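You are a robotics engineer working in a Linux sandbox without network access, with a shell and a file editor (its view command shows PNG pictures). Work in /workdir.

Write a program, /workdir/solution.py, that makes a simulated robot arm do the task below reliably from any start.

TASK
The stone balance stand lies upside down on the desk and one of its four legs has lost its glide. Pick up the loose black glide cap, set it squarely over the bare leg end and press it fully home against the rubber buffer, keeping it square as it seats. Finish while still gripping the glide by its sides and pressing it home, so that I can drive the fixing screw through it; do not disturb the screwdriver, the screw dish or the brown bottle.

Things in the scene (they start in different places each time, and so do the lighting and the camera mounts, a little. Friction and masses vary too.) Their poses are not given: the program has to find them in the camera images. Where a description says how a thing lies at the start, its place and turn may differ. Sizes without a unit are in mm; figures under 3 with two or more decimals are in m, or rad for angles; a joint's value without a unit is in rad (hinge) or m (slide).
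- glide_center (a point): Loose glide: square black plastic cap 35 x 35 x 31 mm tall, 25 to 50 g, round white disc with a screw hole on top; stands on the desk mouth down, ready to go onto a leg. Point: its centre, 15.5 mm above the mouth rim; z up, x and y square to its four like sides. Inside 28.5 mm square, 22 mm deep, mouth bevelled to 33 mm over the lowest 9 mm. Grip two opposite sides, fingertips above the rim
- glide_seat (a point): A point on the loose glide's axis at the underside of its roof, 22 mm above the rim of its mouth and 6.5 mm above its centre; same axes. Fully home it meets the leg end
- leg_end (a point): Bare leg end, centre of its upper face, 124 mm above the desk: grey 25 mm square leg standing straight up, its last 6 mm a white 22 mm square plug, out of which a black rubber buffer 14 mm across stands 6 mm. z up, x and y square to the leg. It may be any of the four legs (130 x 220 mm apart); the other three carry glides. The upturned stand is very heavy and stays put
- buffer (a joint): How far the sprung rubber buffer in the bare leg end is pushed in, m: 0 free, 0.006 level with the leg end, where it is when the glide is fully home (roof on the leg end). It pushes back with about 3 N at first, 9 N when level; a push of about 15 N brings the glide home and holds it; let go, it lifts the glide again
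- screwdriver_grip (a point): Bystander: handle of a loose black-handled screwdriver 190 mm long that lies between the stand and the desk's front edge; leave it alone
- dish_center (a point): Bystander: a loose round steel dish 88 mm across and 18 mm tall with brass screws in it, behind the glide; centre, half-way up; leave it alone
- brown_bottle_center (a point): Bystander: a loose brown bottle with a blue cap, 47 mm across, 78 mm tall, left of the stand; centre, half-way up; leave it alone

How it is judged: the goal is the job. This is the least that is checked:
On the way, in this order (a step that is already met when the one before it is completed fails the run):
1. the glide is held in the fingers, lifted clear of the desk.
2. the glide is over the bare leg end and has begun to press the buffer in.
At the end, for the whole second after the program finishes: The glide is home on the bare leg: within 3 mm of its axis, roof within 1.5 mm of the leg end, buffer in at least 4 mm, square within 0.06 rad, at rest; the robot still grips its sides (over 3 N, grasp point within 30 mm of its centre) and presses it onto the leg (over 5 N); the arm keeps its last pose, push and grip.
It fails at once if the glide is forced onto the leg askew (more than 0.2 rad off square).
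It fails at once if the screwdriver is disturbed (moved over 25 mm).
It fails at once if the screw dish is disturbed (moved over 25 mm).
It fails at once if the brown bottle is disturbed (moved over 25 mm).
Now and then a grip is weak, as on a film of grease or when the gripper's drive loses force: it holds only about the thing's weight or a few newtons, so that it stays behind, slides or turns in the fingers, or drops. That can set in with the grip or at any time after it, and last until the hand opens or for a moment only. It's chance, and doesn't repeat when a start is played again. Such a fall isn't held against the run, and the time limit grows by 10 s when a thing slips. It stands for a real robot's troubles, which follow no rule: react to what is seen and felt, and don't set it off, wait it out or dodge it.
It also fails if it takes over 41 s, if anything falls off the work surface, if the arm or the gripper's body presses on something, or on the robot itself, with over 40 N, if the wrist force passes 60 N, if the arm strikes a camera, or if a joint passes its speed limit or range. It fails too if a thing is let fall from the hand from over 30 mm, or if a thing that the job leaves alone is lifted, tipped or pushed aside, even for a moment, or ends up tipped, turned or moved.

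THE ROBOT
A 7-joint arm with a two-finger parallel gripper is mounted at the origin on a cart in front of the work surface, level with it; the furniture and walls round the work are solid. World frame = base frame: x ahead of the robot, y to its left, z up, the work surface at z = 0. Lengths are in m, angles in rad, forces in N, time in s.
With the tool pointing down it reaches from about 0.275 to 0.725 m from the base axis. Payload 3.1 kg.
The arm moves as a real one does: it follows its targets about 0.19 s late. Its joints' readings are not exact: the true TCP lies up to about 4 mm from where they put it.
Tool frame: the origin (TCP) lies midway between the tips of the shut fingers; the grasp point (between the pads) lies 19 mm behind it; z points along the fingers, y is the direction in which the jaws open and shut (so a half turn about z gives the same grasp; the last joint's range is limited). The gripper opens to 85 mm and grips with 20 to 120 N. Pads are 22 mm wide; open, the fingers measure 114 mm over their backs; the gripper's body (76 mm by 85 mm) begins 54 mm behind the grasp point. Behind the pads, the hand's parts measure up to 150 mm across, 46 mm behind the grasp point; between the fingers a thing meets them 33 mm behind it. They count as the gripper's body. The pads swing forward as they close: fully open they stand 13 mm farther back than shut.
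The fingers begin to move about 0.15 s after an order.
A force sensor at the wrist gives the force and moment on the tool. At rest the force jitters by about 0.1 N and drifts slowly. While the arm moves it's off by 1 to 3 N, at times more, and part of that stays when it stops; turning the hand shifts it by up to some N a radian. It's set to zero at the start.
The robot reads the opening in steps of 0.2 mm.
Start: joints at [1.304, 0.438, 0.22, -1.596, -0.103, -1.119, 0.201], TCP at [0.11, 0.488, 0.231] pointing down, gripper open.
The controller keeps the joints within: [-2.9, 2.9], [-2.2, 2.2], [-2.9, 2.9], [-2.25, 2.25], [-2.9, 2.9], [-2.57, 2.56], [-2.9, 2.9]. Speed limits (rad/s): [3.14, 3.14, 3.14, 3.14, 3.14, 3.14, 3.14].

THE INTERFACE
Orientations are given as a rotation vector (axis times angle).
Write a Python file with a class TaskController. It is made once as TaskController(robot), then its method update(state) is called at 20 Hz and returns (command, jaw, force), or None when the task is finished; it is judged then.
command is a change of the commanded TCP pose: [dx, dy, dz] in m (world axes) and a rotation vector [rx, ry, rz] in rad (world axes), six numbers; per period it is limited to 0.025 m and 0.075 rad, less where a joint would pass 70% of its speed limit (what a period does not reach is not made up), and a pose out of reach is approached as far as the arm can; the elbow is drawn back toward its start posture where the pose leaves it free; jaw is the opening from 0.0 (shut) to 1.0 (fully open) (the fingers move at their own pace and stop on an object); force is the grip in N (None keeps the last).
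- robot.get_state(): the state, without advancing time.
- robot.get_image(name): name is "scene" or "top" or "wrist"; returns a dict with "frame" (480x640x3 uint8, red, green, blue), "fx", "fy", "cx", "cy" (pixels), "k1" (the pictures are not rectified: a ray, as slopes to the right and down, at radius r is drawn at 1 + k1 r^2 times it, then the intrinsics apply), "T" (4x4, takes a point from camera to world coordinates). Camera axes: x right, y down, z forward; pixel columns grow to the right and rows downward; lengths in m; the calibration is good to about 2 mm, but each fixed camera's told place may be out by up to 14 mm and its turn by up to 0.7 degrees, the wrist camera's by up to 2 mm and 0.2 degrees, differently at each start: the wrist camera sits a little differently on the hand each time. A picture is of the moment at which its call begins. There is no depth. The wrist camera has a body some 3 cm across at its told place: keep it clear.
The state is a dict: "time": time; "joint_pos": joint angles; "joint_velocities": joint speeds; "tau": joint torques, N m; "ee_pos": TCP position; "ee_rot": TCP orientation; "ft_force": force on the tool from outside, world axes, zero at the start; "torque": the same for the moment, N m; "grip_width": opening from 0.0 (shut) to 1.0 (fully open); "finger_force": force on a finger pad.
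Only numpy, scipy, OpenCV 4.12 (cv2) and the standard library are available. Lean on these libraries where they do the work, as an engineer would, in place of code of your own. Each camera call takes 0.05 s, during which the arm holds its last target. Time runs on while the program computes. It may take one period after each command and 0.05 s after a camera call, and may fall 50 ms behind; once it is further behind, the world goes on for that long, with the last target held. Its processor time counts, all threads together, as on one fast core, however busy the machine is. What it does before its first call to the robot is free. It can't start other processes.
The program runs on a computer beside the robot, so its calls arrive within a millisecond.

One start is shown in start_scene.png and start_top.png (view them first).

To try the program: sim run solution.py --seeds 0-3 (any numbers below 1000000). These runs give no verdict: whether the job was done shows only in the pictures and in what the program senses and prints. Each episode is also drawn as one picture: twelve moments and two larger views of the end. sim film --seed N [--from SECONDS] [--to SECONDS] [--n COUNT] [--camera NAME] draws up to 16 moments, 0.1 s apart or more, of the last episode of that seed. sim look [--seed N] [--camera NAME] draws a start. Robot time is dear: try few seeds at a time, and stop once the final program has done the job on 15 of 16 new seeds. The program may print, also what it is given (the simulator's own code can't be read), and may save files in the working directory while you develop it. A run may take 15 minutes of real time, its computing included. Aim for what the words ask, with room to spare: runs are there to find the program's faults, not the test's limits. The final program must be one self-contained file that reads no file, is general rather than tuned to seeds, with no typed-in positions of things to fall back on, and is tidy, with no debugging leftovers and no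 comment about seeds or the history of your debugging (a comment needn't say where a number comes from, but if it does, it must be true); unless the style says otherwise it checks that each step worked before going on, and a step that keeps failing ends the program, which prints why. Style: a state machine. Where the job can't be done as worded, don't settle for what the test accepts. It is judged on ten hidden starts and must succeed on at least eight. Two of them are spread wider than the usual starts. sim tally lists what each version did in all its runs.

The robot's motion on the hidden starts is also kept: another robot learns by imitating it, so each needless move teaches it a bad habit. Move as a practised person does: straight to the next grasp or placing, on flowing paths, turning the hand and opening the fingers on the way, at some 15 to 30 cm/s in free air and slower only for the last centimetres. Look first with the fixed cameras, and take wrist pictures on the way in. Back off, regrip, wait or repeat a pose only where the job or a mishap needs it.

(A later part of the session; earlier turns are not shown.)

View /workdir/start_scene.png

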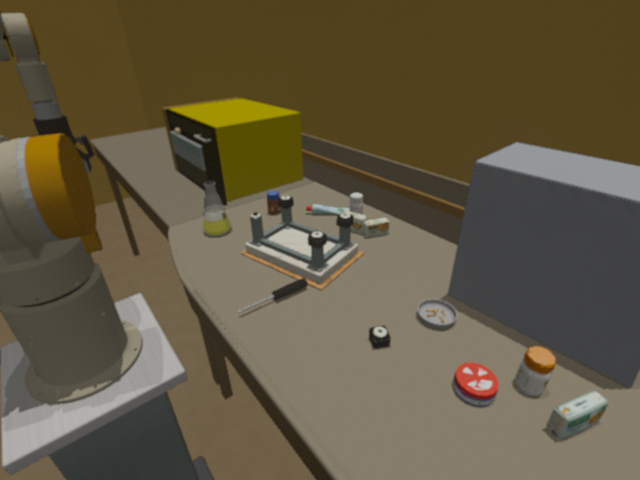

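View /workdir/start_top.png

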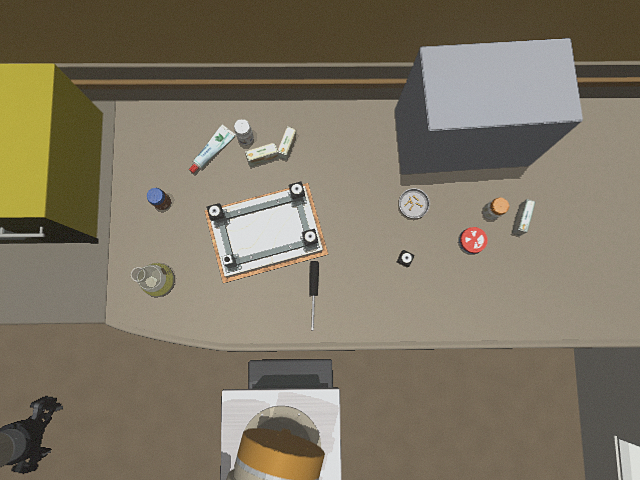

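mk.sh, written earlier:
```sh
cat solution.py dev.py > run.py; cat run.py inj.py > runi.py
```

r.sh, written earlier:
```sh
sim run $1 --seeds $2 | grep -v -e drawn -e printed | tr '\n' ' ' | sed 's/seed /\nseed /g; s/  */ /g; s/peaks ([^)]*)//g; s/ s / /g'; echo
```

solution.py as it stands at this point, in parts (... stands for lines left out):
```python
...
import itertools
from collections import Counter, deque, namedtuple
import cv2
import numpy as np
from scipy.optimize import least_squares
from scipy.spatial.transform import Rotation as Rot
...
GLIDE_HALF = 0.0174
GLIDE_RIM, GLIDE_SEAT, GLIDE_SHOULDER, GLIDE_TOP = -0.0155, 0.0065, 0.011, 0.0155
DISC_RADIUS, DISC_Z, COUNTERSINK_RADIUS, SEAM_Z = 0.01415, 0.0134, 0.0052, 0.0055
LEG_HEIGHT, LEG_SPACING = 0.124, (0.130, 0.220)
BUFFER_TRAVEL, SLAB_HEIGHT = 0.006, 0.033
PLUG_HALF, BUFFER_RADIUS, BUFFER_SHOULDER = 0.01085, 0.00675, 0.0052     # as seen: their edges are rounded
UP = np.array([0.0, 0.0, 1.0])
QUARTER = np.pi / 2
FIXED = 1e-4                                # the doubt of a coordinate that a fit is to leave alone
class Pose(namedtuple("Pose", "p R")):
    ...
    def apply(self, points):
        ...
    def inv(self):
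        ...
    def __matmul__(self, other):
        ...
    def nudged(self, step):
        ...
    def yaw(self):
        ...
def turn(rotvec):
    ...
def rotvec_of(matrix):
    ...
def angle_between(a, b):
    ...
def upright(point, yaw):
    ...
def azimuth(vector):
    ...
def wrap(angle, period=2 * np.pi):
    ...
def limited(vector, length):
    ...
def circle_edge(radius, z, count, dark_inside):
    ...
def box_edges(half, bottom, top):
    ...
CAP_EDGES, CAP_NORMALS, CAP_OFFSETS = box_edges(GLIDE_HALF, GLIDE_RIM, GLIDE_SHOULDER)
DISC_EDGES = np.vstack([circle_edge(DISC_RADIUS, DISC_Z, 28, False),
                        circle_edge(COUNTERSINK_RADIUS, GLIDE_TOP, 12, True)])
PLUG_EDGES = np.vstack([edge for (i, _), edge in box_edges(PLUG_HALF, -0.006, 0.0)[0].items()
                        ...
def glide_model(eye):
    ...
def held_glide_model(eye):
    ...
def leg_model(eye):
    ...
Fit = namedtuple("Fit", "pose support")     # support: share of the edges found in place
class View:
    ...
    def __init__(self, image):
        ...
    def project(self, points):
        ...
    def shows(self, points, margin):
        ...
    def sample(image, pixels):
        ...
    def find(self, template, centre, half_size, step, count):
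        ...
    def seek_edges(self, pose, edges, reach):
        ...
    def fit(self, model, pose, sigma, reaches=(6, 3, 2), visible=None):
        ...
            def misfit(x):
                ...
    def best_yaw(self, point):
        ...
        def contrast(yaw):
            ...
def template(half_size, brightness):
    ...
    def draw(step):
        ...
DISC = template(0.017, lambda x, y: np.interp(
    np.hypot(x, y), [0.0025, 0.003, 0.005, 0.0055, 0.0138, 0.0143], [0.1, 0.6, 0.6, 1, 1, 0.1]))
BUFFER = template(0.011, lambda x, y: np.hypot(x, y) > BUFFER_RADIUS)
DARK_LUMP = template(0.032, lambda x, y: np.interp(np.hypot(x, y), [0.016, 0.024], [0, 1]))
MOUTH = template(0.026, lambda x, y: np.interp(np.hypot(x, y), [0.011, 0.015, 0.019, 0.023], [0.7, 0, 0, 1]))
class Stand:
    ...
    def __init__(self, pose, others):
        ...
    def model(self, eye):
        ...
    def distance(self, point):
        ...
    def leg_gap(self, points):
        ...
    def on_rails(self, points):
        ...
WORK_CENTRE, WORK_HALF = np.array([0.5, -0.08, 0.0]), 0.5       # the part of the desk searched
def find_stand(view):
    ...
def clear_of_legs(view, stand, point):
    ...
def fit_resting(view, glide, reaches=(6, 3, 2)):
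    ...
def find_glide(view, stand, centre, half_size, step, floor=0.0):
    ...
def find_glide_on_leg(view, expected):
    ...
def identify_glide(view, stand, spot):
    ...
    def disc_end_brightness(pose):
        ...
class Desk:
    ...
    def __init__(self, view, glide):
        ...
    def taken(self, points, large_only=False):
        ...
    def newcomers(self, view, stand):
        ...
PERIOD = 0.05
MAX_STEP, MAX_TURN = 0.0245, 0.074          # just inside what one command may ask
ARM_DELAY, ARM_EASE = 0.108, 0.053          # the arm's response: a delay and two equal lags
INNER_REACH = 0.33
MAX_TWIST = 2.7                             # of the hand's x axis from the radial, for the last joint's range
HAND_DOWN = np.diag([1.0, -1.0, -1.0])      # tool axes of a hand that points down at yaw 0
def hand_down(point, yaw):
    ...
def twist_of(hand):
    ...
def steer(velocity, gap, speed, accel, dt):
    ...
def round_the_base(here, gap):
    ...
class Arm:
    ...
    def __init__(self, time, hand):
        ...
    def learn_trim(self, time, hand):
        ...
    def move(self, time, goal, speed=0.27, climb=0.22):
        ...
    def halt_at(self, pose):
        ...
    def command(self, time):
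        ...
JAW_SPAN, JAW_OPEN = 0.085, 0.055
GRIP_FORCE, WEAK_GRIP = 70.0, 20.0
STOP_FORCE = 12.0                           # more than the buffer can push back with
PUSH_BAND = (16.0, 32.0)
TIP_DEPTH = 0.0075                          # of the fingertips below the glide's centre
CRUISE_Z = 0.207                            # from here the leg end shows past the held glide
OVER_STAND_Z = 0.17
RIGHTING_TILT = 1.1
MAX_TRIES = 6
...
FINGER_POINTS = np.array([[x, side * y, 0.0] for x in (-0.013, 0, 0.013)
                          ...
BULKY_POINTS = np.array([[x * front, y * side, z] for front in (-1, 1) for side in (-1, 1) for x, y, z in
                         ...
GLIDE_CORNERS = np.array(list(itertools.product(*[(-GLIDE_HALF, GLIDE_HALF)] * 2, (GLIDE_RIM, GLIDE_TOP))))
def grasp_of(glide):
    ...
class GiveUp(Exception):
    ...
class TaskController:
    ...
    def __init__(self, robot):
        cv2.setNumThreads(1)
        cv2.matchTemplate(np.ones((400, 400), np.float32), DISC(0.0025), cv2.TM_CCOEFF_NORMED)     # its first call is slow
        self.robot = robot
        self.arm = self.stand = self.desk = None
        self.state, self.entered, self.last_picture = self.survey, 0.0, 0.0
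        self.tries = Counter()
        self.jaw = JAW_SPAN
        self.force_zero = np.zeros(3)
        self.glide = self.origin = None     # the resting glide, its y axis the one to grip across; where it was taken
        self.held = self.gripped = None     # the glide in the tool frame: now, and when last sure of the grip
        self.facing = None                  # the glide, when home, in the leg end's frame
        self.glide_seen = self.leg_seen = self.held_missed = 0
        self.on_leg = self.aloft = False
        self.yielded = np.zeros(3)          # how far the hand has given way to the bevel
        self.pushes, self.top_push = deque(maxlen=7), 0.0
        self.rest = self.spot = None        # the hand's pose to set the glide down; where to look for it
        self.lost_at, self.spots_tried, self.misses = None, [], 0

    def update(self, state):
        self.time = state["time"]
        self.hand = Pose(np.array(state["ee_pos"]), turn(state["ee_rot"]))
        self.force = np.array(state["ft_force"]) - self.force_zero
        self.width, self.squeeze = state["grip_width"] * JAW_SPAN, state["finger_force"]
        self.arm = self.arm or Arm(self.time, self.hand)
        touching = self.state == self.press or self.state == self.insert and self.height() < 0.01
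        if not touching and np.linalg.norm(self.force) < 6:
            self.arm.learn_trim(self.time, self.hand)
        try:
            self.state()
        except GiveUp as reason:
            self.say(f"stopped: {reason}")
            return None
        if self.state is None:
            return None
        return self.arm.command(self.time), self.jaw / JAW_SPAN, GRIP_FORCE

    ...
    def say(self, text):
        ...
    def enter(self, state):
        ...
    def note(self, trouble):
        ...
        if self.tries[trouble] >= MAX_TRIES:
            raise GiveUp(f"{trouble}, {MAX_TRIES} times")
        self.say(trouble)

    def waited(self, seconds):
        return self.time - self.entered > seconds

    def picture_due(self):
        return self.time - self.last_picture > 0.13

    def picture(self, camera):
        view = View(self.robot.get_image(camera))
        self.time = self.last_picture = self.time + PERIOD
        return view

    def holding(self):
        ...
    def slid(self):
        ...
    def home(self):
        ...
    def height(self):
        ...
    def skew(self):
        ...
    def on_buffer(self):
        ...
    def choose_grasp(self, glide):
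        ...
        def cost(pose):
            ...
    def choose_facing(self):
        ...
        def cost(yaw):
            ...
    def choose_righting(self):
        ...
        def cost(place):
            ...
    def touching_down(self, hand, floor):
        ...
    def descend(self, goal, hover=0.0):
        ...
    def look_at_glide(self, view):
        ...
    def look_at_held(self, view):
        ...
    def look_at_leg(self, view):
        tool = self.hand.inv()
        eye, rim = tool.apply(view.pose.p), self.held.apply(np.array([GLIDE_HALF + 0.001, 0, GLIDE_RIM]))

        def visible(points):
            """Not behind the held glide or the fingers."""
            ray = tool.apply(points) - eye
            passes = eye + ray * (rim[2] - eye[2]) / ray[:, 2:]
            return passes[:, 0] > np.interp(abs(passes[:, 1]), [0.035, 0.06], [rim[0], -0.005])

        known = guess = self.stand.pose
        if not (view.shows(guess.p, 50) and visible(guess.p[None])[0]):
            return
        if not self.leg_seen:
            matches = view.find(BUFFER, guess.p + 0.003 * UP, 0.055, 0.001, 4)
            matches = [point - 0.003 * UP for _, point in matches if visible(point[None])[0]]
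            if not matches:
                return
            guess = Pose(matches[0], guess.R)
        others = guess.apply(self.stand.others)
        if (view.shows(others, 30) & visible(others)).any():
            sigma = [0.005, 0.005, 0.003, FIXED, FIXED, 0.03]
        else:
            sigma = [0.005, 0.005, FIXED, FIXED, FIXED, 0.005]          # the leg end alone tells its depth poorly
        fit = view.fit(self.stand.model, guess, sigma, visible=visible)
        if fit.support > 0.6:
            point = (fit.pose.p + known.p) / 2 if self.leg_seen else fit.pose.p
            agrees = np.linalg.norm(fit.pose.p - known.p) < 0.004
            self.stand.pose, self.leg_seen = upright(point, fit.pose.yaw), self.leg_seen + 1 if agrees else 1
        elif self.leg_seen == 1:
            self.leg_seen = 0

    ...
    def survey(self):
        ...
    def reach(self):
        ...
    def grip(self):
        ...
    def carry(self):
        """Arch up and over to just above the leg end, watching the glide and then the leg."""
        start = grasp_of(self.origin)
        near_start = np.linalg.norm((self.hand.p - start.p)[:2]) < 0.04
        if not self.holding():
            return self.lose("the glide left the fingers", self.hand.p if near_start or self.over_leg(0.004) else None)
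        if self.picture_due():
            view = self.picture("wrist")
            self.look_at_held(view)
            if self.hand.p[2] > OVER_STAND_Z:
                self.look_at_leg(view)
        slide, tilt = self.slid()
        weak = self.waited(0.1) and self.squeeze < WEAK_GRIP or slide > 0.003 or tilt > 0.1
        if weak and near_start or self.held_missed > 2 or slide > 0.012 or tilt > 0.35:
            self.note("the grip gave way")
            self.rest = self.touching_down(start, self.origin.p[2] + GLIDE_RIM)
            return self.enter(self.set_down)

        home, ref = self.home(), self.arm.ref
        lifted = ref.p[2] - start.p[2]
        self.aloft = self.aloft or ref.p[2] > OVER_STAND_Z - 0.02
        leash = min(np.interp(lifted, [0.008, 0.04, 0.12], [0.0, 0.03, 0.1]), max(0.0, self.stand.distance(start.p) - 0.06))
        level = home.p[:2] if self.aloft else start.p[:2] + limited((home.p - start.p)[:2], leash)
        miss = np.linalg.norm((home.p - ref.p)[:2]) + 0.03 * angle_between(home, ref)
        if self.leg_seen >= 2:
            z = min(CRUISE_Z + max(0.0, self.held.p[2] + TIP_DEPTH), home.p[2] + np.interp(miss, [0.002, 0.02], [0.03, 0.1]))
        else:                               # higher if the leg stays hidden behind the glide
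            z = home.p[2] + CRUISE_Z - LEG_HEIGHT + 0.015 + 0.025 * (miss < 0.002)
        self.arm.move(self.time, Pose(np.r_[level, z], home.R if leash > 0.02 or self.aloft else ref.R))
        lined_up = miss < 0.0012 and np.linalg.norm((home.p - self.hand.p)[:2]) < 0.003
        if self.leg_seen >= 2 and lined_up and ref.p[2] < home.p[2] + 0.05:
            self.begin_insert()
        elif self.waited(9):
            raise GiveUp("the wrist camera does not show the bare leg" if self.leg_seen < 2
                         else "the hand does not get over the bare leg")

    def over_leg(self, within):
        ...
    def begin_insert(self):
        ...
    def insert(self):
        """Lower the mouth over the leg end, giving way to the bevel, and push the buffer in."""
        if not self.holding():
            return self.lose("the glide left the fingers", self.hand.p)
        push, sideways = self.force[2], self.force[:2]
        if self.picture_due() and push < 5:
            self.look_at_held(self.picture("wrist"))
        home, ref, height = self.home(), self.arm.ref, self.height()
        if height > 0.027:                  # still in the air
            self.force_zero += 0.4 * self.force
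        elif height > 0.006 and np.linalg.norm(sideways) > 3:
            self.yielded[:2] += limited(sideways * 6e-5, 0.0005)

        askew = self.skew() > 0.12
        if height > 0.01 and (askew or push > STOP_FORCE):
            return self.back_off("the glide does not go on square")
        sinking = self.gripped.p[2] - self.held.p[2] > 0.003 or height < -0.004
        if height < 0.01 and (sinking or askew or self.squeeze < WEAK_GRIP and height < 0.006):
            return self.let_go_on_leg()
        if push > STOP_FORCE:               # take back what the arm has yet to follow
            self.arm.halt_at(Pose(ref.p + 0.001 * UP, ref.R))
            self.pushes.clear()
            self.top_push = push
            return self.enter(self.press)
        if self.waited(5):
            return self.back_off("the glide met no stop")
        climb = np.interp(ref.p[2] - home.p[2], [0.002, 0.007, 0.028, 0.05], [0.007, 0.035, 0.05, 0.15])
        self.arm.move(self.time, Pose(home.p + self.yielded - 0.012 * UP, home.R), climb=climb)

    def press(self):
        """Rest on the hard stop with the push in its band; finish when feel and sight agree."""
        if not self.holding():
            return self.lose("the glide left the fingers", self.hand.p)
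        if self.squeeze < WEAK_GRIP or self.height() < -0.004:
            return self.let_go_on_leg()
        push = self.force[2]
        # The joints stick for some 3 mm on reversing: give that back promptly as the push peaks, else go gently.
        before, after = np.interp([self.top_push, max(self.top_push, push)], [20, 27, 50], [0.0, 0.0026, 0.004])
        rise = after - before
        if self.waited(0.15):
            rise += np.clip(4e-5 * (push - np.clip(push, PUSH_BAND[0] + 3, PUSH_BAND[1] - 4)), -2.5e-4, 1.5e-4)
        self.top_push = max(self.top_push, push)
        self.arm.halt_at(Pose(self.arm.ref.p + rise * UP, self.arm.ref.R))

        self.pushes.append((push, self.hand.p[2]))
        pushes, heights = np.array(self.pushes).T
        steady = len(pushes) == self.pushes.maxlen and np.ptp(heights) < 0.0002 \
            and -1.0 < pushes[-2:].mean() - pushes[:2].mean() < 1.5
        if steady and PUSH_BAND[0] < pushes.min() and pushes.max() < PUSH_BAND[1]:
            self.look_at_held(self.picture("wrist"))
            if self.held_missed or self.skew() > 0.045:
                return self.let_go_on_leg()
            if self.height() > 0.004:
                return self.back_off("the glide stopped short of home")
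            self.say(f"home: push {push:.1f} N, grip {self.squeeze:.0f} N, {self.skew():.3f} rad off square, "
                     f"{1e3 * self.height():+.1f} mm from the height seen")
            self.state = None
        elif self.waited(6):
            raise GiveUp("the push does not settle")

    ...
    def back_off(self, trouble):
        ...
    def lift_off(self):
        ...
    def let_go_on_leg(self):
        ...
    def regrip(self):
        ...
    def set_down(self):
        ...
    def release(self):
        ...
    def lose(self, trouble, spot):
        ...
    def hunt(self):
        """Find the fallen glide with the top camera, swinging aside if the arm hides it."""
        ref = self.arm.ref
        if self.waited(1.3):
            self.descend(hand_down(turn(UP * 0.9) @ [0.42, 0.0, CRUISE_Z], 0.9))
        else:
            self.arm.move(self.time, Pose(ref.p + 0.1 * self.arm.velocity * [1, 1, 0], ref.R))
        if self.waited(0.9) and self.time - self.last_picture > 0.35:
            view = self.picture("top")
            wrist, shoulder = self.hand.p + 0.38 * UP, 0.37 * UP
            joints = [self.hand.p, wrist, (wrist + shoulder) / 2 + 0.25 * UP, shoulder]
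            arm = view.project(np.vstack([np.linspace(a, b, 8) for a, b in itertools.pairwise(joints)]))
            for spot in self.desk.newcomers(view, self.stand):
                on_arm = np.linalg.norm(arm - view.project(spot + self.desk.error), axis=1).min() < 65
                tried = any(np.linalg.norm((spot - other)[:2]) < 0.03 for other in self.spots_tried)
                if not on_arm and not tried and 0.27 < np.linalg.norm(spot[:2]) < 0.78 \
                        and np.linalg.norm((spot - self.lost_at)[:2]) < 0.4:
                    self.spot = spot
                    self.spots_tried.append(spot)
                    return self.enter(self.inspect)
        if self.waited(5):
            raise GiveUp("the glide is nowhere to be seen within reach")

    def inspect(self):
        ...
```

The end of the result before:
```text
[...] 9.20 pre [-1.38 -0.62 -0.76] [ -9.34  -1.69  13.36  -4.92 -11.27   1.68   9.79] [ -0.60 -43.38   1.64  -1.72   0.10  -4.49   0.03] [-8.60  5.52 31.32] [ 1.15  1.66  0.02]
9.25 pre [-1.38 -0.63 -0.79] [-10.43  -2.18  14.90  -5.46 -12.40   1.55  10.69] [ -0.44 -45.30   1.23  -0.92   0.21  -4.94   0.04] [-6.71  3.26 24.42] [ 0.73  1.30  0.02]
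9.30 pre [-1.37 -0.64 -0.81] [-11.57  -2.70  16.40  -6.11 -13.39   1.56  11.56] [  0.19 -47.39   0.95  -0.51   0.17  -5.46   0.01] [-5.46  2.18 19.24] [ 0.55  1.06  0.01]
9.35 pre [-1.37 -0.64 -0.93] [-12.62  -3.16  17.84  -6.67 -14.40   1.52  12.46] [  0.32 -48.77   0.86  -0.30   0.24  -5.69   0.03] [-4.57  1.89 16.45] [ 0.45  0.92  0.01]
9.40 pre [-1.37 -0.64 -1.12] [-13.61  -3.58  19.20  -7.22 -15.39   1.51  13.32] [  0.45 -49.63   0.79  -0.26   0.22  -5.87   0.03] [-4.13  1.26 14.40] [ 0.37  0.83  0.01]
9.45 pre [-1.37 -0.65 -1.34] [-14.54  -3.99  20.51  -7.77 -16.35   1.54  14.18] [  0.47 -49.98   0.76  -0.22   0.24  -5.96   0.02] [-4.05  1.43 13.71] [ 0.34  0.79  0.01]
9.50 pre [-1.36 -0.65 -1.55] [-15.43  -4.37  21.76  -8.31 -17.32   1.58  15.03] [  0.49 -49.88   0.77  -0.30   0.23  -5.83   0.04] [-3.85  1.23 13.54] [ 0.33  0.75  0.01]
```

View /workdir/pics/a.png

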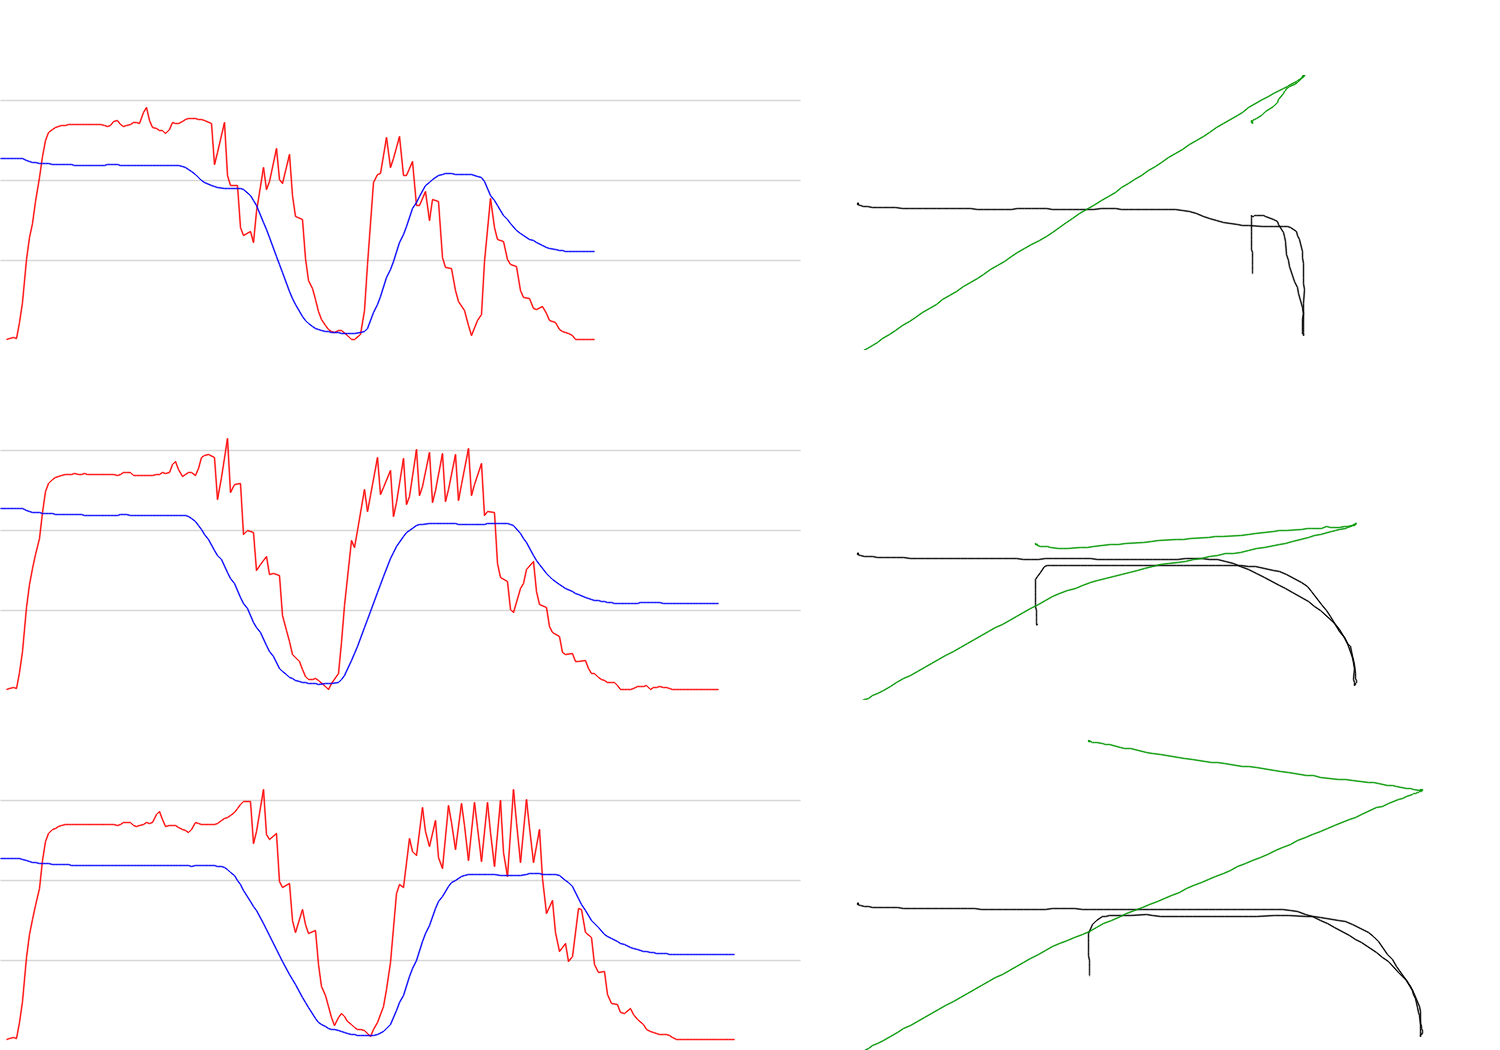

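```bash
cd /workdir; python3 - <<'E'
s=open('solution.py').read()
def rep(a,b):
    global s
    assert a in s,a
    s=s.replace(a,b)
rep('''        if push > STOP_FORCE:               # take back what the arm has yet to follow
            self.arm.halt_at(Pose(ref.p + 0.001 * UP, ref.R))
            self.pushes.clear()
            self.top_push = push
''','''        if push > STOP_FORCE:
            # Take back what the arm has yet to follow; more while the elbow drifts, which drives the push up.
            self.eased = np.interp(self.elbow_drift, [0.014, 0.028], [0.0, 0.003])
            self.arm.halt_at(Pose(ref.p + (0.001 + self.eased) * UP, ref.R))
            self.pushes.clear()
''')
rep('''        before, after = np.interp([self.top_push, max(self.top_push, push)], [20, 27, 50], [0.0, 0.0026, 0.004])
        rise = after - before
''','''        rise = max(0.0, np.interp(push, [20, 27, 50], [0.0, 0.0026, 0.004]) - self.eased)
        self.eased += rise
''')
rep("        self.top_push = max(self.top_push, push)\n","")
rep("self.pushes, self.top_push = deque(maxlen=7), 0.0","self.pushes, self.eased = deque(maxlen=7), 0.0")
rep("        self.arm = self.arm or","        self.elbow_drift = abs(state[\"joint_velocities\"][2])\n        self.arm = self.arm or")
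rep('''    def picture_due(self):
        return self.time - self.last_picture > 0.13
''','''    def picture_due(self, interval=0.13):
        return self.time - self.last_picture > interval
''')
rep("self.time - self.last_picture > 0.35","self.picture_due(0.35)")
rep('''        if self.picture_due():
            view = self.picture("wrist")
            self.look_at_held(view)
''','''        if self.picture_due(0.13 if near_start or self.over_leg(0.1) or self.held_missed else 0.42):
            view = self.picture("wrist")
            self.look_at_held(view)
''')
rep('''        if self.leg_seen >= 2:
            z = min(CRUISE_Z + max(0.0, self.held.p[2] + TIP_DEPTH), home.p[2] + np.interp(miss, [0.002, 0.02], [0.03, 0.1]))
        else:                               # higher if the leg stays hidden behind the glide
            z = home.p[2] + CRUISE_Z - LEG_HEIGHT + 0.015 + 0.025 * (miss < 0.002)
''','''        z = CRUISE_Z + max(0.0, self.held.p[2] + TIP_DEPTH)
        if self.leg_seen >= 2:
            z = min(z, home.p[2] + np.interp(miss, [0.002, 0.02], [0.03, 0.1]))
        elif miss < 0.001 and self.over_leg(0.004) and self.hand.p[2] > z - 0.003:
            z += 0.03                       # the leg is still hidden behind the glide
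''')
rep('''            point = (fit.pose.p + known.p) / 2 if self.leg_seen else fit.pose.p
            agrees = np.linalg.norm(fit.pose.p - known.p) < 0.004
            self.stand.pose, self.leg_seen = upright(point, fit.pose.yaw), self.leg_seen + 1 if agrees else 1
''','''            agrees = self.leg_seen and np.linalg.norm(fit.pose.p - known.p) < 0.004
            self.stand.pose = upright((fit.pose.p + known.p) / 2 if agrees else fit.pose.p, fit.pose.yaw)
            self.leg_seen = 2 if agrees or fit.support > 0.85 else 1
''')
open('solution.py','w').write(s)
E
sh mk.sh; sh r.sh run.py 119,137,101,16; sed -n '/^# -* the task/,$p' solution.py
```

```text

seed 119: ran (11.5 s) : {'wrist_N': 38.77, 'joint_speed': 0.37} 0.05 reach 5.00 grip 5.40 carry 7.85 insert 9.25 press 10.20 home: push 17.9 N, grip 76 N, 0.005 rad off square, +1.1 mm from the height seen maxF {'reach': 4, 'grip': 1, 'carry': 17, 'insert': 11, 'press': 41, 'done': 18} held [ 1.3641 0.2362 -11.7907] q [-0.8 0.2 -0.3 -2. -0.2 -1.1 -1.1] [ 1.3 1. 0.2 -1.2 0.1 -0.8 0.5] log 320045 
seed 137: ran (11.47 s, 0.07 of it while the program computed) : {'wrist_N': 41.02, 'joint_speed': 0.29} 0.05 reach 4.70 grip 5.10 carry 7.50 insert 8.85 press 10.10 home: push 20.6 N, grip 72 N, 0.011 rad off square, +0.5 mm from the height seen maxF {'reach': 4, 'grip': 1, 'carry': 19, 'insert': 10, 'press': 41, 'done': 21} held [ 0.6814 0.4351 -8.7562] q [-0.4 0.3 -0.2 -2. -0.2 -1.2 -0.9] [ 1.3 1. 0.2 -1.2 0.1 -0.8 0.4] log 307279 
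seed 101: ran (11.55 s) : {'wrist_N': 26.05, 'joint_speed': 0.26} 0.05 reach 4.90 grip 5.30 carry 7.40 insert 8.65 press 10.25 home: push 24.0 N, grip 79 N, 0.004 rad off square, +0.5 mm from the height seen maxF {'reach': 4, 'grip': 2, 'carry': 20, 'insert': 9, 'press': 27, 'done': 25} held [ 0.3627 -0.0879 -10.3478] q [-0.5 0.3 -0.3 -1.9 -0.2 -1.2 -0.3] [ 1.3 1. 0.3 -1.1 0.1 -0.8 0.7] log 315730 
seed 16: ran (10.3 s) : {'wrist_N': 39.1, 'joint_speed': 0.27} 0.05 reach 4.25 grip 4.65 carry 6.50 insert 8.00 press 9.00 home: push 18.2 N, grip 72 N, 0.014 rad off square, -0.5 mm from the height seen maxF {'reach': 3, 'grip': 1, 'carry': 17, 'insert': 10, 'press': 40, 'done': 19} held [ 1.5857 -0.5529 -8.4263] q [-0.4 0.2 -0.3 -2. -0.1 -1.1 -0.6] [ 1.3 0.9 0.2 -1.5 0.1 -0.6 0.6] log 307612 4 run 
# ---------------------------------------------------------------- the task

JAW_SPAN, JAW_OPEN = 0.085, 0.055
GRIP_FORCE, WEAK_GRIP = 70.0, 20.0
STOP_FORCE = 12.0                           # more than the buffer can push back with
PUSH_BAND = (16.0, 32.0)
TIP_DEPTH = 0.0075                          # of the fingertips below the glide's centre
CRUISE_Z = 0.207                            # from here the leg end shows past the held glide
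OVER_STAND_Z = 0.17
RIGHTING_TILT = 1.1
MAX_TRIES = 6

# Points on the outside of the open hand, in the tool frame: fingers; knuckles, body and camera.
FINGER_POINTS = np.array([[x, side * y, 0.0] for x in (-0.013, 0, 0.013)
                          for y in (0.034, 0.042, 0.05) for side in (-1, 1)])
BULKY_POINTS = np.array([[x * front, y * side, z] for front in (-1, 1) for side in (-1, 1) for x, y, z in
                         ((0.014, 0.05, -0.03), (0.019, 0.07, -0.06), (0.019, 0.045, -0.06), (0.038, 0.025, -0.073))]
                        + [[0.08, -0.012, -0.12], [0.11, -0.012, -0.12]])
GLIDE_CORNERS = np.array(list(itertools.product(*[(-GLIDE_HALF, GLIDE_HALF)] * 2, (GLIDE_RIM, GLIDE_TOP))))


def grasp_of(glide):
    """The hand that grips a resting glide from above, across its y axis."""
    return hand_down(glide.p - TIP_DEPTH * UP, azimuth(glide.R[:, 1]) - QUARTER)


class GiveUp(Exception):
    """The job cannot go on; the message says why."""


class TaskController:
    """survey -> reach -> grip -> carry -> insert -> press; the other states mend mishaps."""

    def __init__(self, robot):
        cv2.setNumThreads(1)
        cv2.matchTemplate(np.ones((400, 400), np.float32), DISC(0.0025), cv2.TM_CCOEFF_NORMED)     # its first call is slow
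        self.robot = robot
        self.arm = self.stand = self.desk = None
        self.state, self.entered, self.last_picture = self.survey, 0.0, 0.0
        self.tries = Counter()
        self.jaw = JAW_SPAN
        self.force_zero = np.zeros(3)
        self.glide = self.origin = None     # the resting glide, its y axis the one to grip across; where it was taken
        self.held = self.gripped = None     # the glide in the tool frame: now, and when last sure of the grip
        self.facing = None                  # the glide, when home, in the leg end's frame
        self.glide_seen = self.leg_seen = self.held_missed = 0
        self.on_leg = self.aloft = False
        self.yielded = np.zeros(3)          # how far the hand has given way to the bevel
        self.pushes, self.eased = deque(maxlen=7), 0.0
        self.rest = self.spot = None        # the hand's pose to set the glide down; where to look for it
        self.lost_at, self.spots_tried, self.misses = None, [], 0

    def update(self, state):
        self.time = state["time"]
        self.hand = Pose(np.array(state["ee_pos"]), turn(state["ee_rot"]))
        self.force = np.array(state["ft_force"]) - self.force_zero
        self.width, self.squeeze = state["grip_width"] * JAW_SPAN, state["finger_force"]
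        self.elbow_drift = abs(state["joint_velocities"][2])
        self.arm = self.arm or Arm(self.time, self.hand)
        touching = self.state == self.press or self.state == self.insert and self.height() < 0.01
        if not touching and np.linalg.norm(self.force) < 6:
            self.arm.learn_trim(self.time, self.hand)
        try:
            self.state()
        except GiveUp as reason:
            self.say(f"stopped: {reason}")
            return None
        if self.state is None:
            return None
        return self.arm.command(self.time), self.jaw / JAW_SPAN, GRIP_FORCE

    # ------------------------------------------------------------ helpers

    def say(self, text):
        print(f"{self.time:5.2f} s  {text}")

    def enter(self, state):
        self.state, self.entered = state, self.time
        self.say(state.__name__)

    def note(self, trouble):
        self.tries[trouble] += 1
        if self.tries[trouble] >= MAX_TRIES:
            raise GiveUp(f"{trouble}, {MAX_TRIES} times")
        self.say(trouble)

    def waited(self, seconds):
        return self.time - self.entered > seconds

    def picture_due(self, interval=0.13):
        return self.time - self.last_picture > interval

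    def picture(self, camera):
        view = View(self.robot.get_image(camera))
        self.time = self.last_picture = self.time + PERIOD
        return view

    def holding(self):
        return abs(self.width - 2 * GLIDE_HALF) < 0.004

    def slid(self):
        """How far the glide has slid (m) and turned (rad) in the fingers."""
        return np.linalg.norm(self.held.p - self.gripped.p), angle_between(self.held, self.gripped)

    def home(self):
        """The hand's pose with the glide home on the leg; a tilt within the noise is left alone."""
        tilt = rotvec_of(HAND_DOWN @ self.held.R)[1]
        held = Pose(self.held.p, HAND_DOWN @ turn([0, tilt if abs(tilt) > 0.025 else 0, 0]))
        return self.stand.pose @ self.facing @ held.inv()

    def height(self):
        return self.hand.p[2] - self.home().p[2]

    def skew(self):
        return angle_between(self.hand @ self.held, self.stand.pose @ self.facing)

    def on_buffer(self):
        """The pose of a glide that sits loose on the leg."""
        return Pose(BUFFER_TRAVEL * UP, np.eye(3)) @ self.stand.pose @ self.facing

    def choose_grasp(self, glide):
        """Turn the glide's frame to the pair of sides that leaves the hand the most room."""
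        near = np.linalg.norm(glide.p - self.hand.p) < 0.2

        def cost(pose):
            hand = grasp_of(pose)
            fingers, bulk = hand.apply(FINGER_POINTS), hand.apply(BULKY_POINTS)
            beside_stand = np.array([self.stand.distance(point) > 0.06 for point in bulk])
            blocked = self.stand.on_rails(fingers) if self.stand.distance(pose.p) < 0.005 else self.desk.taken(fingers)
            turning = abs(wrap(hand.yaw - self.hand.yaw) if near else twist_of(hand) - 0.9)
            return (15 * blocked.mean() + 2 * (self.desk.taken(bulk, large_only=True) * beside_stand).max()
                    + 200 * max(0.0, 0.02 - self.stand.leg_gap(bulk))
                    + turning - 3 * pose.R[:, 2] @ hand.R[:, 0]         # a lying glide's disc toward the camera
                    + 100 * (abs(twist_of(hand)) > MAX_TWIST))

        options = [glide @ upright(np.zeros(3), k * QUARTER) for k in range(4)]
        best = min((pose for pose in options if abs(pose.R[2, 1]) < 0.5), key=cost)
        if self.stand.leg_gap(grasp_of(best).apply(BULKY_POINTS)) < 0.002 or np.linalg.norm(best.p[:2]) > 0.76:
            raise GiveUp("the glide lies where the hand cannot take it")
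        return best

    def choose_facing(self):
        """The quarter turn on the leg that is nearest to the hand's, within the last joint's range."""
        def cost(yaw):
            hand = self.stand.pose @ upright(np.zeros(3), yaw)
            return abs(wrap(hand.yaw - self.hand.yaw)) + 100 * (abs(twist_of(hand)) > MAX_TWIST)
        return upright(-GLIDE_SEAT * UP, min(np.arange(4) * QUARTER, key=cost))

    def choose_righting(self):
        """The hand's pose that puts a fallen glide on bare desk, turned to topple one face nearer upright.

        The hand leans to the side, as leaning toward the base would fold the elbow past its range.
        If the disc faces away from the camera it is only turned about, to be gripped the other way.
        """
        tilt, twists = (RIGHTING_TILT, (1.2, 1.4)) if self.held.R[0, 2] > -0.5 else (0.0, (1.8,))
        room = np.array([[x, y, 0.0] for x in np.arange(-0.15, 0.07, 0.02) for y in np.arange(-0.08, 0.09, 0.02)])
        forearm = np.array([[x, 0.0, 0.0] for x in (0.0, -0.15, -0.3)])

        def cost(place):
            gap = min(self.stand.distance(point) for point in place.apply(forearm))
            return (20 * self.desk.taken(place.apply(room)).mean() + 100 * max(0.0, 0.15 - gap)
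                    + np.linalg.norm(place.p - self.hand.p))

        place = min((upright(turn(UP * angle)[:, 0] * radius, angle + twist) for twist in twists
                     for angle in np.arange(-0.9, 0.0, 0.06) for radius in (0.52, 0.56, 0.6)), key=cost)
        return self.touching_down(place @ Pose(np.zeros(3), turn([0, -tilt, 0]) @ HAND_DOWN), 0.0)

    def touching_down(self, hand, floor):
        """That pose of the hand, at the height where the held glide meets a floor."""
        return Pose(hand.p + UP * (floor - (hand @ self.held).apply(GLIDE_CORNERS)[:, 2].min()), hand.R)

    def descend(self, goal, hover=0.0):
        """Head for a pose in a funnel that narrows toward it, keeping above the stand and the clutter."""
        ref = self.arm.ref
        miss = np.linalg.norm((goal.p - ref.p)[:2]) + 0.03 * angle_between(goal, ref)
        stand_gap = self.stand.distance(ref.p)
        funnel = goal.p[2] + max(hover, np.interp(miss, [0.003, 0.008, 0.06, 0.25], [0.0, 0.04, 0.09, 0.21]))
        over_stand = min(np.interp(stand_gap, [0.08, 0.12], [OVER_STAND_Z + 0.02, 0.0]),
                         np.interp(miss, [0.004, 0.03], [0.0, 0.2]))
        z = min(max(funnel, over_stand), CRUISE_Z + 0.02)
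        if miss > 0.01 and ref.p[2] < min(z - 0.01, OVER_STAND_Z - 0.02 if stand_gap < 0.1 else 0.05):
            goal = Pose(np.r_[ref.p[:2], goal.p[2]], ref.R)             # too low to move across yet
        climb = np.interp(ref.p[2] - goal.p[2], [0.01, 0.05], [0.08, 0.22]) if z < ref.p[2] else 0.22
        if stand_gap < 0.06 and z < ref.p[2] < 0.15:                    # among the legs
            climb = 0.05
        self.arm.move(self.time, Pose(np.r_[goal.p[:2], z], goal.R), climb=climb)

    # ------------------------------------------------------------ wrist pictures

    def look_at_glide(self, view):
        if self.glide_seen:
            fit = fit_resting(view, self.glide)
            if fit.support > 0.7:
                self.glide, self.glide_seen = fit.pose, self.glide_seen + 1
                return
        found = find_glide(view, self.stand, self.glide.p, 0.06, 0.001)
        if found is not None and self.glide.R[2, 2] > 0.5:
            if self.origin is None:
                self.desk.error = (self.desk.glide - found.p) * [1, 1, 0]
            self.glide = upright(found.p, self.glide.yaw + wrap(found.yaw - self.glide.yaw, QUARTER))
            self.glide_seen = 1

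    def look_at_held(self, view):
        """Follow the glide in the fingers, where it can slide, and turn about the jaw axis."""
        sigma = [0.003, 0.002, 0.003, 0.002, 0.08, 0.01]
        guess = self.hand @ self.held
        fit = view.fit(held_glide_model, guess, sigma)
        for slide, tilt in ((-0.005, 0), (0.005, 0), (0, 0.2), (0, -0.2)):
            if fit.support < 0.8:
                other = view.fit(held_glide_model, guess.nudged(np.array([0, 0, slide, 0, tilt, 0])), sigma, (8, 3))
                fit = max(fit, other, key=lambda entry: entry.support)
        self.held_missed = 0 if fit.support > 0.6 else self.held_missed + 1
        if not self.held_missed:
            self.held = self.hand.inv() @ fit.pose

    def look_at_leg(self, view):
        tool = self.hand.inv()
        eye, rim = tool.apply(view.pose.p), self.held.apply(np.array([GLIDE_HALF + 0.001, 0, GLIDE_RIM]))

        def visible(points):
            """Not behind the held glide or the fingers."""
            ray = tool.apply(points) - eye
            passes = eye + ray * (rim[2] - eye[2]) / ray[:, 2:]
            return passes[:, 0] > np.interp(abs(passes[:, 1]), [0.035, 0.06], [rim[0], -0.005])

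        known = guess = self.stand.pose
        if not (view.shows(guess.p, 50) and visible(guess.p[None])[0]):
            return
        if not self.leg_seen:
            matches = view.find(BUFFER, guess.p + 0.003 * UP, 0.055, 0.001, 4)
            matches = [point - 0.003 * UP for _, point in matches if visible(point[None])[0]]
            if not matches:
                return
            guess = Pose(matches[0], guess.R)
        others = guess.apply(self.stand.others)
        if (view.shows(others, 30) & visible(others)).any():
            sigma = [0.005, 0.005, 0.003, FIXED, FIXED, 0.03]
        else:
            sigma = [0.005, 0.005, FIXED, FIXED, FIXED, 0.005]          # the leg end alone tells its depth poorly
        fit = view.fit(self.stand.model, guess, sigma, visible=visible)
        if fit.support > 0.6:
            agrees = self.leg_seen and np.linalg.norm(fit.pose.p - known.p) < 0.004
            self.stand.pose = upright((fit.pose.p + known.p) / 2 if agrees else fit.pose.p, fit.pose.yaw)
            self.leg_seen = 2 if agrees or fit.support > 0.85 else 1
        elif self.leg_seen == 1:
            self.leg_seen = 0

    # ------------------------------------------------------------ states of the job

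    def survey(self):
        view = self.picture("top")
        self.stand = find_stand(view)
        glide = self.stand and find_glide(view, self.stand, WORK_CENTRE, WORK_HALF, 0.0025)
        if glide is None:
            return self.note("the top camera does not show the stand and the glide")
        self.desk = Desk(view, glide)
        self.glide = self.choose_grasp(glide)
        self.enter(self.reach)

    def reach(self):
        """Sweep over the stand and down round the glide, sighting it on the way in."""
        away = np.linalg.norm((self.glide.p - self.hand.p)[:2])
        if away < 0.16 and not self.on_leg and self.hand.p[2] > self.glide.p[2] + 0.02 and self.picture_due():
            self.look_at_glide(self.picture("wrist"))
        if away < 0.35:
            self.jaw = JAW_OPEN
        grasp = grasp_of(self.glide)
        self.descend(grasp, hover=0.0 if self.glide_seen >= 2 else 0.07)
        gap = self.hand.p - grasp.p
        if np.linalg.norm(self.force) > 12:
            self.lose("the hand met something on the way to the glide", self.glide.p)
        elif np.linalg.norm(gap[:2]) < 0.003 and gap[2] < 0.005:
            self.enter(self.grip)
        elif self.waited(8):
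            self.lose("the hand did not get to the glide", self.glide.p)

    def grip(self):
        """Close; the hand eases up as the pads arrive, since they swing forward onto the glide."""
        self.jaw = 0.0
        grasp = grasp_of(self.glide)
        self.arm.move(self.time, Pose(grasp.p + 0.003 * UP * self.waited(0.12), grasp.R), climb=0.08)
        if not (self.holding() and self.squeeze > 10 or self.waited(0.8)):
            return
        if not self.holding():
            return self.lose("the fingers missed the glide", self.glide.p)
        self.held = Pose((self.hand.inv() @ self.glide).p * [1, 0, 1], grasp.R.T @ self.glide.R)
        if self.glide.R[2, 2] < 0.5:
            self.rest = self.choose_righting()
            return self.enter(self.set_down)
        self.look_at_held(self.picture("wrist"))
        self.gripped, self.facing = self.held, self.choose_facing()
        if self.on_leg:
            square = not self.held_missed and self.skew() < 0.08 and self.leg_seen >= 2
            return self.begin_insert() if square else self.back_off("the glide does not sit square")
        if self.origin is None:             # the arm's height error, as seen at the desk, holds at the leg too
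            self.stand.pose.p[2] = LEG_HEIGHT + np.clip(self.glide.p[2] + GLIDE_RIM, -0.005, 0.005)
        self.origin, self.aloft = self.glide, False
        self.enter(self.carry)

    def carry(self):
        """Arch up and over to just above the leg end, watching the glide and then the leg."""
        start = grasp_of(self.origin)
        near_start = np.linalg.norm((self.hand.p - start.p)[:2]) < 0.04
        if not self.holding():
            return self.lose("the glide left the fingers", self.hand.p if near_start or self.over_leg(0.004) else None)
        if self.picture_due(0.13 if near_start or self.over_leg(0.1) or self.held_missed else 0.42):
            view = self.picture("wrist")
            self.look_at_held(view)
            if self.hand.p[2] > OVER_STAND_Z:
                self.look_at_leg(view)
        slide, tilt = self.slid()
        weak = self.waited(0.1) and self.squeeze < WEAK_GRIP or slide > 0.003 or tilt > 0.1
        if weak and near_start or self.held_missed > 2 or slide > 0.012 or tilt > 0.35:
            self.note("the grip gave way")
            self.rest = self.touching_down(start, self.origin.p[2] + GLIDE_RIM)
            return self.enter(self.set_down)

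        home, ref = self.home(), self.arm.ref
        lifted = ref.p[2] - start.p[2]
        self.aloft = self.aloft or ref.p[2] > OVER_STAND_Z - 0.02
        leash = min(np.interp(lifted, [0.008, 0.04, 0.12], [0.0, 0.03, 0.1]), max(0.0, self.stand.distance(start.p) - 0.06))
        level = home.p[:2] if self.aloft else start.p[:2] + limited((home.p - start.p)[:2], leash)
        miss = np.linalg.norm((home.p - ref.p)[:2]) + 0.03 * angle_between(home, ref)
        z = CRUISE_Z + max(0.0, self.held.p[2] + TIP_DEPTH)
        if self.leg_seen >= 2:
            z = min(z, home.p[2] + np.interp(miss, [0.002, 0.02], [0.03, 0.1]))
        elif miss < 0.001 and self.over_leg(0.004) and self.hand.p[2] > z - 0.003:
            z += 0.03                       # the leg is still hidden behind the glide
        self.arm.move(self.time, Pose(np.r_[level, z], home.R if leash > 0.02 or self.aloft else ref.R))
        lined_up = miss < 0.0012 and np.linalg.norm((home.p - self.hand.p)[:2]) < 0.003
        if self.leg_seen >= 2 and lined_up and ref.p[2] < home.p[2] + 0.05:
            self.begin_insert()
        elif self.waited(9):
            raise GiveUp("the wrist camera does not show the bare leg" if self.leg_seen < 2
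                         else "the hand does not get over the bare leg")

    def over_leg(self, within):
        return np.linalg.norm((self.hand.p - self.stand.pose.p)[:2]) < within

    def begin_insert(self):
        self.gripped, self.yielded = self.held, np.zeros(3)
        self.enter(self.insert)

    def insert(self):
        """Lower the mouth over the leg end, giving way to the bevel, and push the buffer in."""
        if not self.holding():
            return self.lose("the glide left the fingers", self.hand.p)
        push, sideways = self.force[2], self.force[:2]
        if self.picture_due() and push < 5:
            self.look_at_held(self.picture("wrist"))
        home, ref, height = self.home(), self.arm.ref, self.height()
        if height > 0.027:                  # still in the air
            self.force_zero += 0.4 * self.force
        elif height > 0.006 and np.linalg.norm(sideways) > 3:
            self.yielded[:2] += limited(sideways * 6e-5, 0.0005)

        askew = self.skew() > 0.12
        if height > 0.01 and (askew or push > STOP_FORCE):
            return self.back_off("the glide does not go on square")
        sinking = self.gripped.p[2] - self.held.p[2] > 0.003 or height < -0.004
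        if height < 0.01 and (sinking or askew or self.squeeze < WEAK_GRIP and height < 0.006):
            return self.let_go_on_leg()
        if push > STOP_FORCE:
            # Take back what the arm has yet to follow; more while the elbow drifts, which drives the push up.
            self.eased = np.interp(self.elbow_drift, [0.014, 0.028], [0.0, 0.003])
            self.arm.halt_at(Pose(ref.p + (0.001 + self.eased) * UP, ref.R))
            self.pushes.clear()
            return self.enter(self.press)
        if self.waited(5):
            return self.back_off("the glide met no stop")
        climb = np.interp(ref.p[2] - home.p[2], [0.002, 0.007, 0.028, 0.05], [0.007, 0.035, 0.05, 0.15])
        self.arm.move(self.time, Pose(home.p + self.yielded - 0.012 * UP, home.R), climb=climb)

    def press(self):
        """Rest on the hard stop with the push in its band; finish when feel and sight agree."""
        if not self.holding():
            return self.lose("the glide left the fingers", self.hand.p)
        if self.squeeze < WEAK_GRIP or self.height() < -0.004:
            return self.let_go_on_leg()
        push = self.force[2]
        # The joints stick for some 3 mm on reversing: give that back promptly as the push peaks, else go gently.
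        rise = max(0.0, np.interp(push, [20, 27, 50], [0.0, 0.0026, 0.004]) - self.eased)
        self.eased += rise
        if self.waited(0.15):
            rise += np.clip(4e-5 * (push - np.clip(push, PUSH_BAND[0] + 3, PUSH_BAND[1] - 4)), -2.5e-4, 1.5e-4)
        self.arm.halt_at(Pose(self.arm.ref.p + rise * UP, self.arm.ref.R))

        self.pushes.append((push, self.hand.p[2]))
        pushes, heights = np.array(self.pushes).T
        steady = len(pushes) == self.pushes.maxlen and np.ptp(heights) < 0.0002 \
            and -1.0 < pushes[-2:].mean() - pushes[:2].mean() < 1.5
        if steady and PUSH_BAND[0] < pushes.min() and pushes.max() < PUSH_BAND[1]:
            self.look_at_held(self.picture("wrist"))
            if self.held_missed or self.skew() > 0.045:
                return self.let_go_on_leg()
            if self.height() > 0.004:
                return self.back_off("the glide stopped short of home")
            self.say(f"home: push {push:.1f} N, grip {self.squeeze:.0f} N, {self.skew():.3f} rad off square, "
                     f"{1e3 * self.height():+.1f} mm from the height seen")
            self.state = None
        elif self.waited(6):
            raise GiveUp("the push does not settle")

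    # ------------------------------------------------------------ states for mishaps

    def back_off(self, trouble):
        self.note(trouble)
        self.arm.halt_at(Pose(self.hand.p + 0.003 * UP, self.arm.ref.R))
        self.leg_seen, self.on_leg, self.aloft = 0, False, True
        self.enter(self.lift_off)

    def lift_off(self):
        """Lift straight off the leg to look at it afresh."""
        ref = self.arm.ref
        self.arm.move(self.time, Pose(np.r_[ref.p[:2], CRUISE_Z], ref.R), climb=0.15)
        if ref.p[2] > OVER_STAND_Z:
            self.enter(self.carry)

    def let_go_on_leg(self):
        self.note("the grip gave way on the leg")
        self.arm.halt_at(self.hand)
        self.enter(self.regrip)

    def regrip(self):
        """The leg and its buffer carry the glide: open, and take it afresh."""
        self.jaw = JAW_OPEN
        if self.width > 2 * GLIDE_HALF + 0.006:
            self.glide, self.on_leg = self.on_buffer(), True
            grasp = grasp_of(self.glide)
            self.arm.move(self.time, grasp, climb=0.08)
            if np.linalg.norm(self.hand.p - grasp.p) < 0.004 and angle_between(self.hand, grasp) < 0.02:
                return self.enter(self.grip)
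        if self.waited(3):
            raise GiveUp("the hand cannot take the glide afresh")

    def set_down(self):
        """Put the glide down, because the grip is failing or to turn it over."""
        if not self.holding():
            near = np.linalg.norm((self.hand.p - self.rest.p)[:2]) < 0.05
            return self.lose("the glide left the fingers", self.hand.p if near else None)
        gap = self.hand.p - self.rest.p
        goal = self.rest
        if abs(wrap(goal.yaw - self.arm.ref.yaw)) > 0.5:                # turn first, then lean
            goal = hand_down(goal.p, goal.yaw)
        self.descend(goal, hover=np.interp(angle_between(self.hand, self.rest), [0.05, 0.3], [0.004, 0.05]))
        landed = gap[2] < 0.006 or gap[2] < 0.02 and self.force[2] > 8
        if np.linalg.norm(gap[:2]) < 0.01 and landed and self.arm.velocity[2] <= 0:
            self.arm.halt_at(Pose(np.r_[self.arm.ref.p[:2], self.hand.p[2] - 0.001], self.arm.ref.R))
            self.enter(self.release)
        elif np.linalg.norm(self.force) > 20 and self.waited(0.6) or self.waited(9):
            raise GiveUp("the glide cannot be put down")

    def release(self):
        self.jaw = JAW_OPEN
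        if self.width > 2 * GLIDE_HALF + 0.01:
            self.glide = self.hand @ self.held
            fit = fit_resting(self.picture("wrist"), upright(self.glide.p, self.glide.yaw))
            if self.glide.R[2, 2] > 0.95 and fit.support > 0.7:
                self.glide = fit.pose
                return self.enter(self.reach)
            self.spot, self.lost_at, self.spots_tried = self.glide.p, self.glide.p, []
            self.enter(self.inspect)
        elif self.waited(2):
            raise GiveUp("the fingers do not open")

    def lose(self, trouble, spot):
        """Stop going down, and look for the glide: at spot if there is one, else all over the desk."""
        self.note(trouble)
        if self.arm.ref.p[2] < self.hand.p[2]:
            self.arm.halt_at(Pose(self.hand.p + 0.005 * UP, self.arm.ref.R))
        self.jaw, self.spot, self.on_leg = JAW_OPEN, spot, False
        self.lost_at, self.spots_tried = self.hand.p, []
        self.enter(self.hunt if spot is None else self.inspect)

    def hunt(self):
        """Find the fallen glide with the top camera, swinging aside if the arm hides it."""
        ref = self.arm.ref
        if self.waited(1.3):
            self.descend(hand_down(turn(UP * 0.9) @ [0.42, 0.0, CRUISE_Z], 0.9))
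        else:
            self.arm.move(self.time, Pose(ref.p + 0.1 * self.arm.velocity * [1, 1, 0], ref.R))
        if self.waited(0.9) and self.picture_due(0.35):
            view = self.picture("top")
            wrist, shoulder = self.hand.p + 0.38 * UP, 0.37 * UP
            joints = [self.hand.p, wrist, (wrist + shoulder) / 2 + 0.25 * UP, shoulder]
            arm = view.project(np.vstack([np.linspace(a, b, 8) for a, b in itertools.pairwise(joints)]))
            for spot in self.desk.newcomers(view, self.stand):
                on_arm = np.linalg.norm(arm - view.project(spot + self.desk.error), axis=1).min() < 65
                tried = any(np.linalg.norm((spot - other)[:2]) < 0.03 for other in self.spots_tried)
                if not on_arm and not tried and 0.27 < np.linalg.norm(spot[:2]) < 0.78 \
                        and np.linalg.norm((spot - self.lost_at)[:2]) < 0.4:
                    self.spot = spot
                    self.spots_tried.append(spot)
                    return self.enter(self.inspect)
        if self.waited(5):
            raise GiveUp("the glide is nowhere to be seen within reach")

    def inspect(self):
        """Bring the wrist camera over the spot and make out how the glide lies."""
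        ref = self.arm.ref
        in_the_open = self.stand.distance(self.spot) > 0.1 and not self.spots_tried
        z = 0.08 if in_the_open else OVER_STAND_Z + 0.02
        yaw = azimuth(self.spot) + np.clip(wrap(ref.yaw - azimuth(self.spot)), -MAX_TWIST, MAX_TWIST)
        goal = hand_down(np.r_[limited(self.spot[:2], 0.7), z], yaw)
        self.descend(goal)
        arrived = np.linalg.norm((goal.p - self.hand.p)[:2]) < 0.03 and angle_between(goal, self.hand) < 0.3 \
            and z - 0.03 < self.hand.p[2] < z + 0.05 and self.width > 0.045
        if arrived and self.picture_due():
            view = self.picture("wrist")
            glide = find_glide_on_leg(view, self.on_buffer()) if self.facing and self.over_leg(0.04) else None
            self.on_leg = glide is not None
            glide = glide or identify_glide(view, self.stand, self.spot)
            if glide is not None:
                self.glide, self.glide_seen = (glide, 2) if self.on_leg else (self.choose_grasp(glide), 1)
                self.misses = 0
                return self.enter(self.reach)
            self.misses += 1
        if self.misses >= 4 or self.waited(6):
            self.note("the glide is not where it seemed")
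            self.misses = 0
            self.enter(self.hunt)
```

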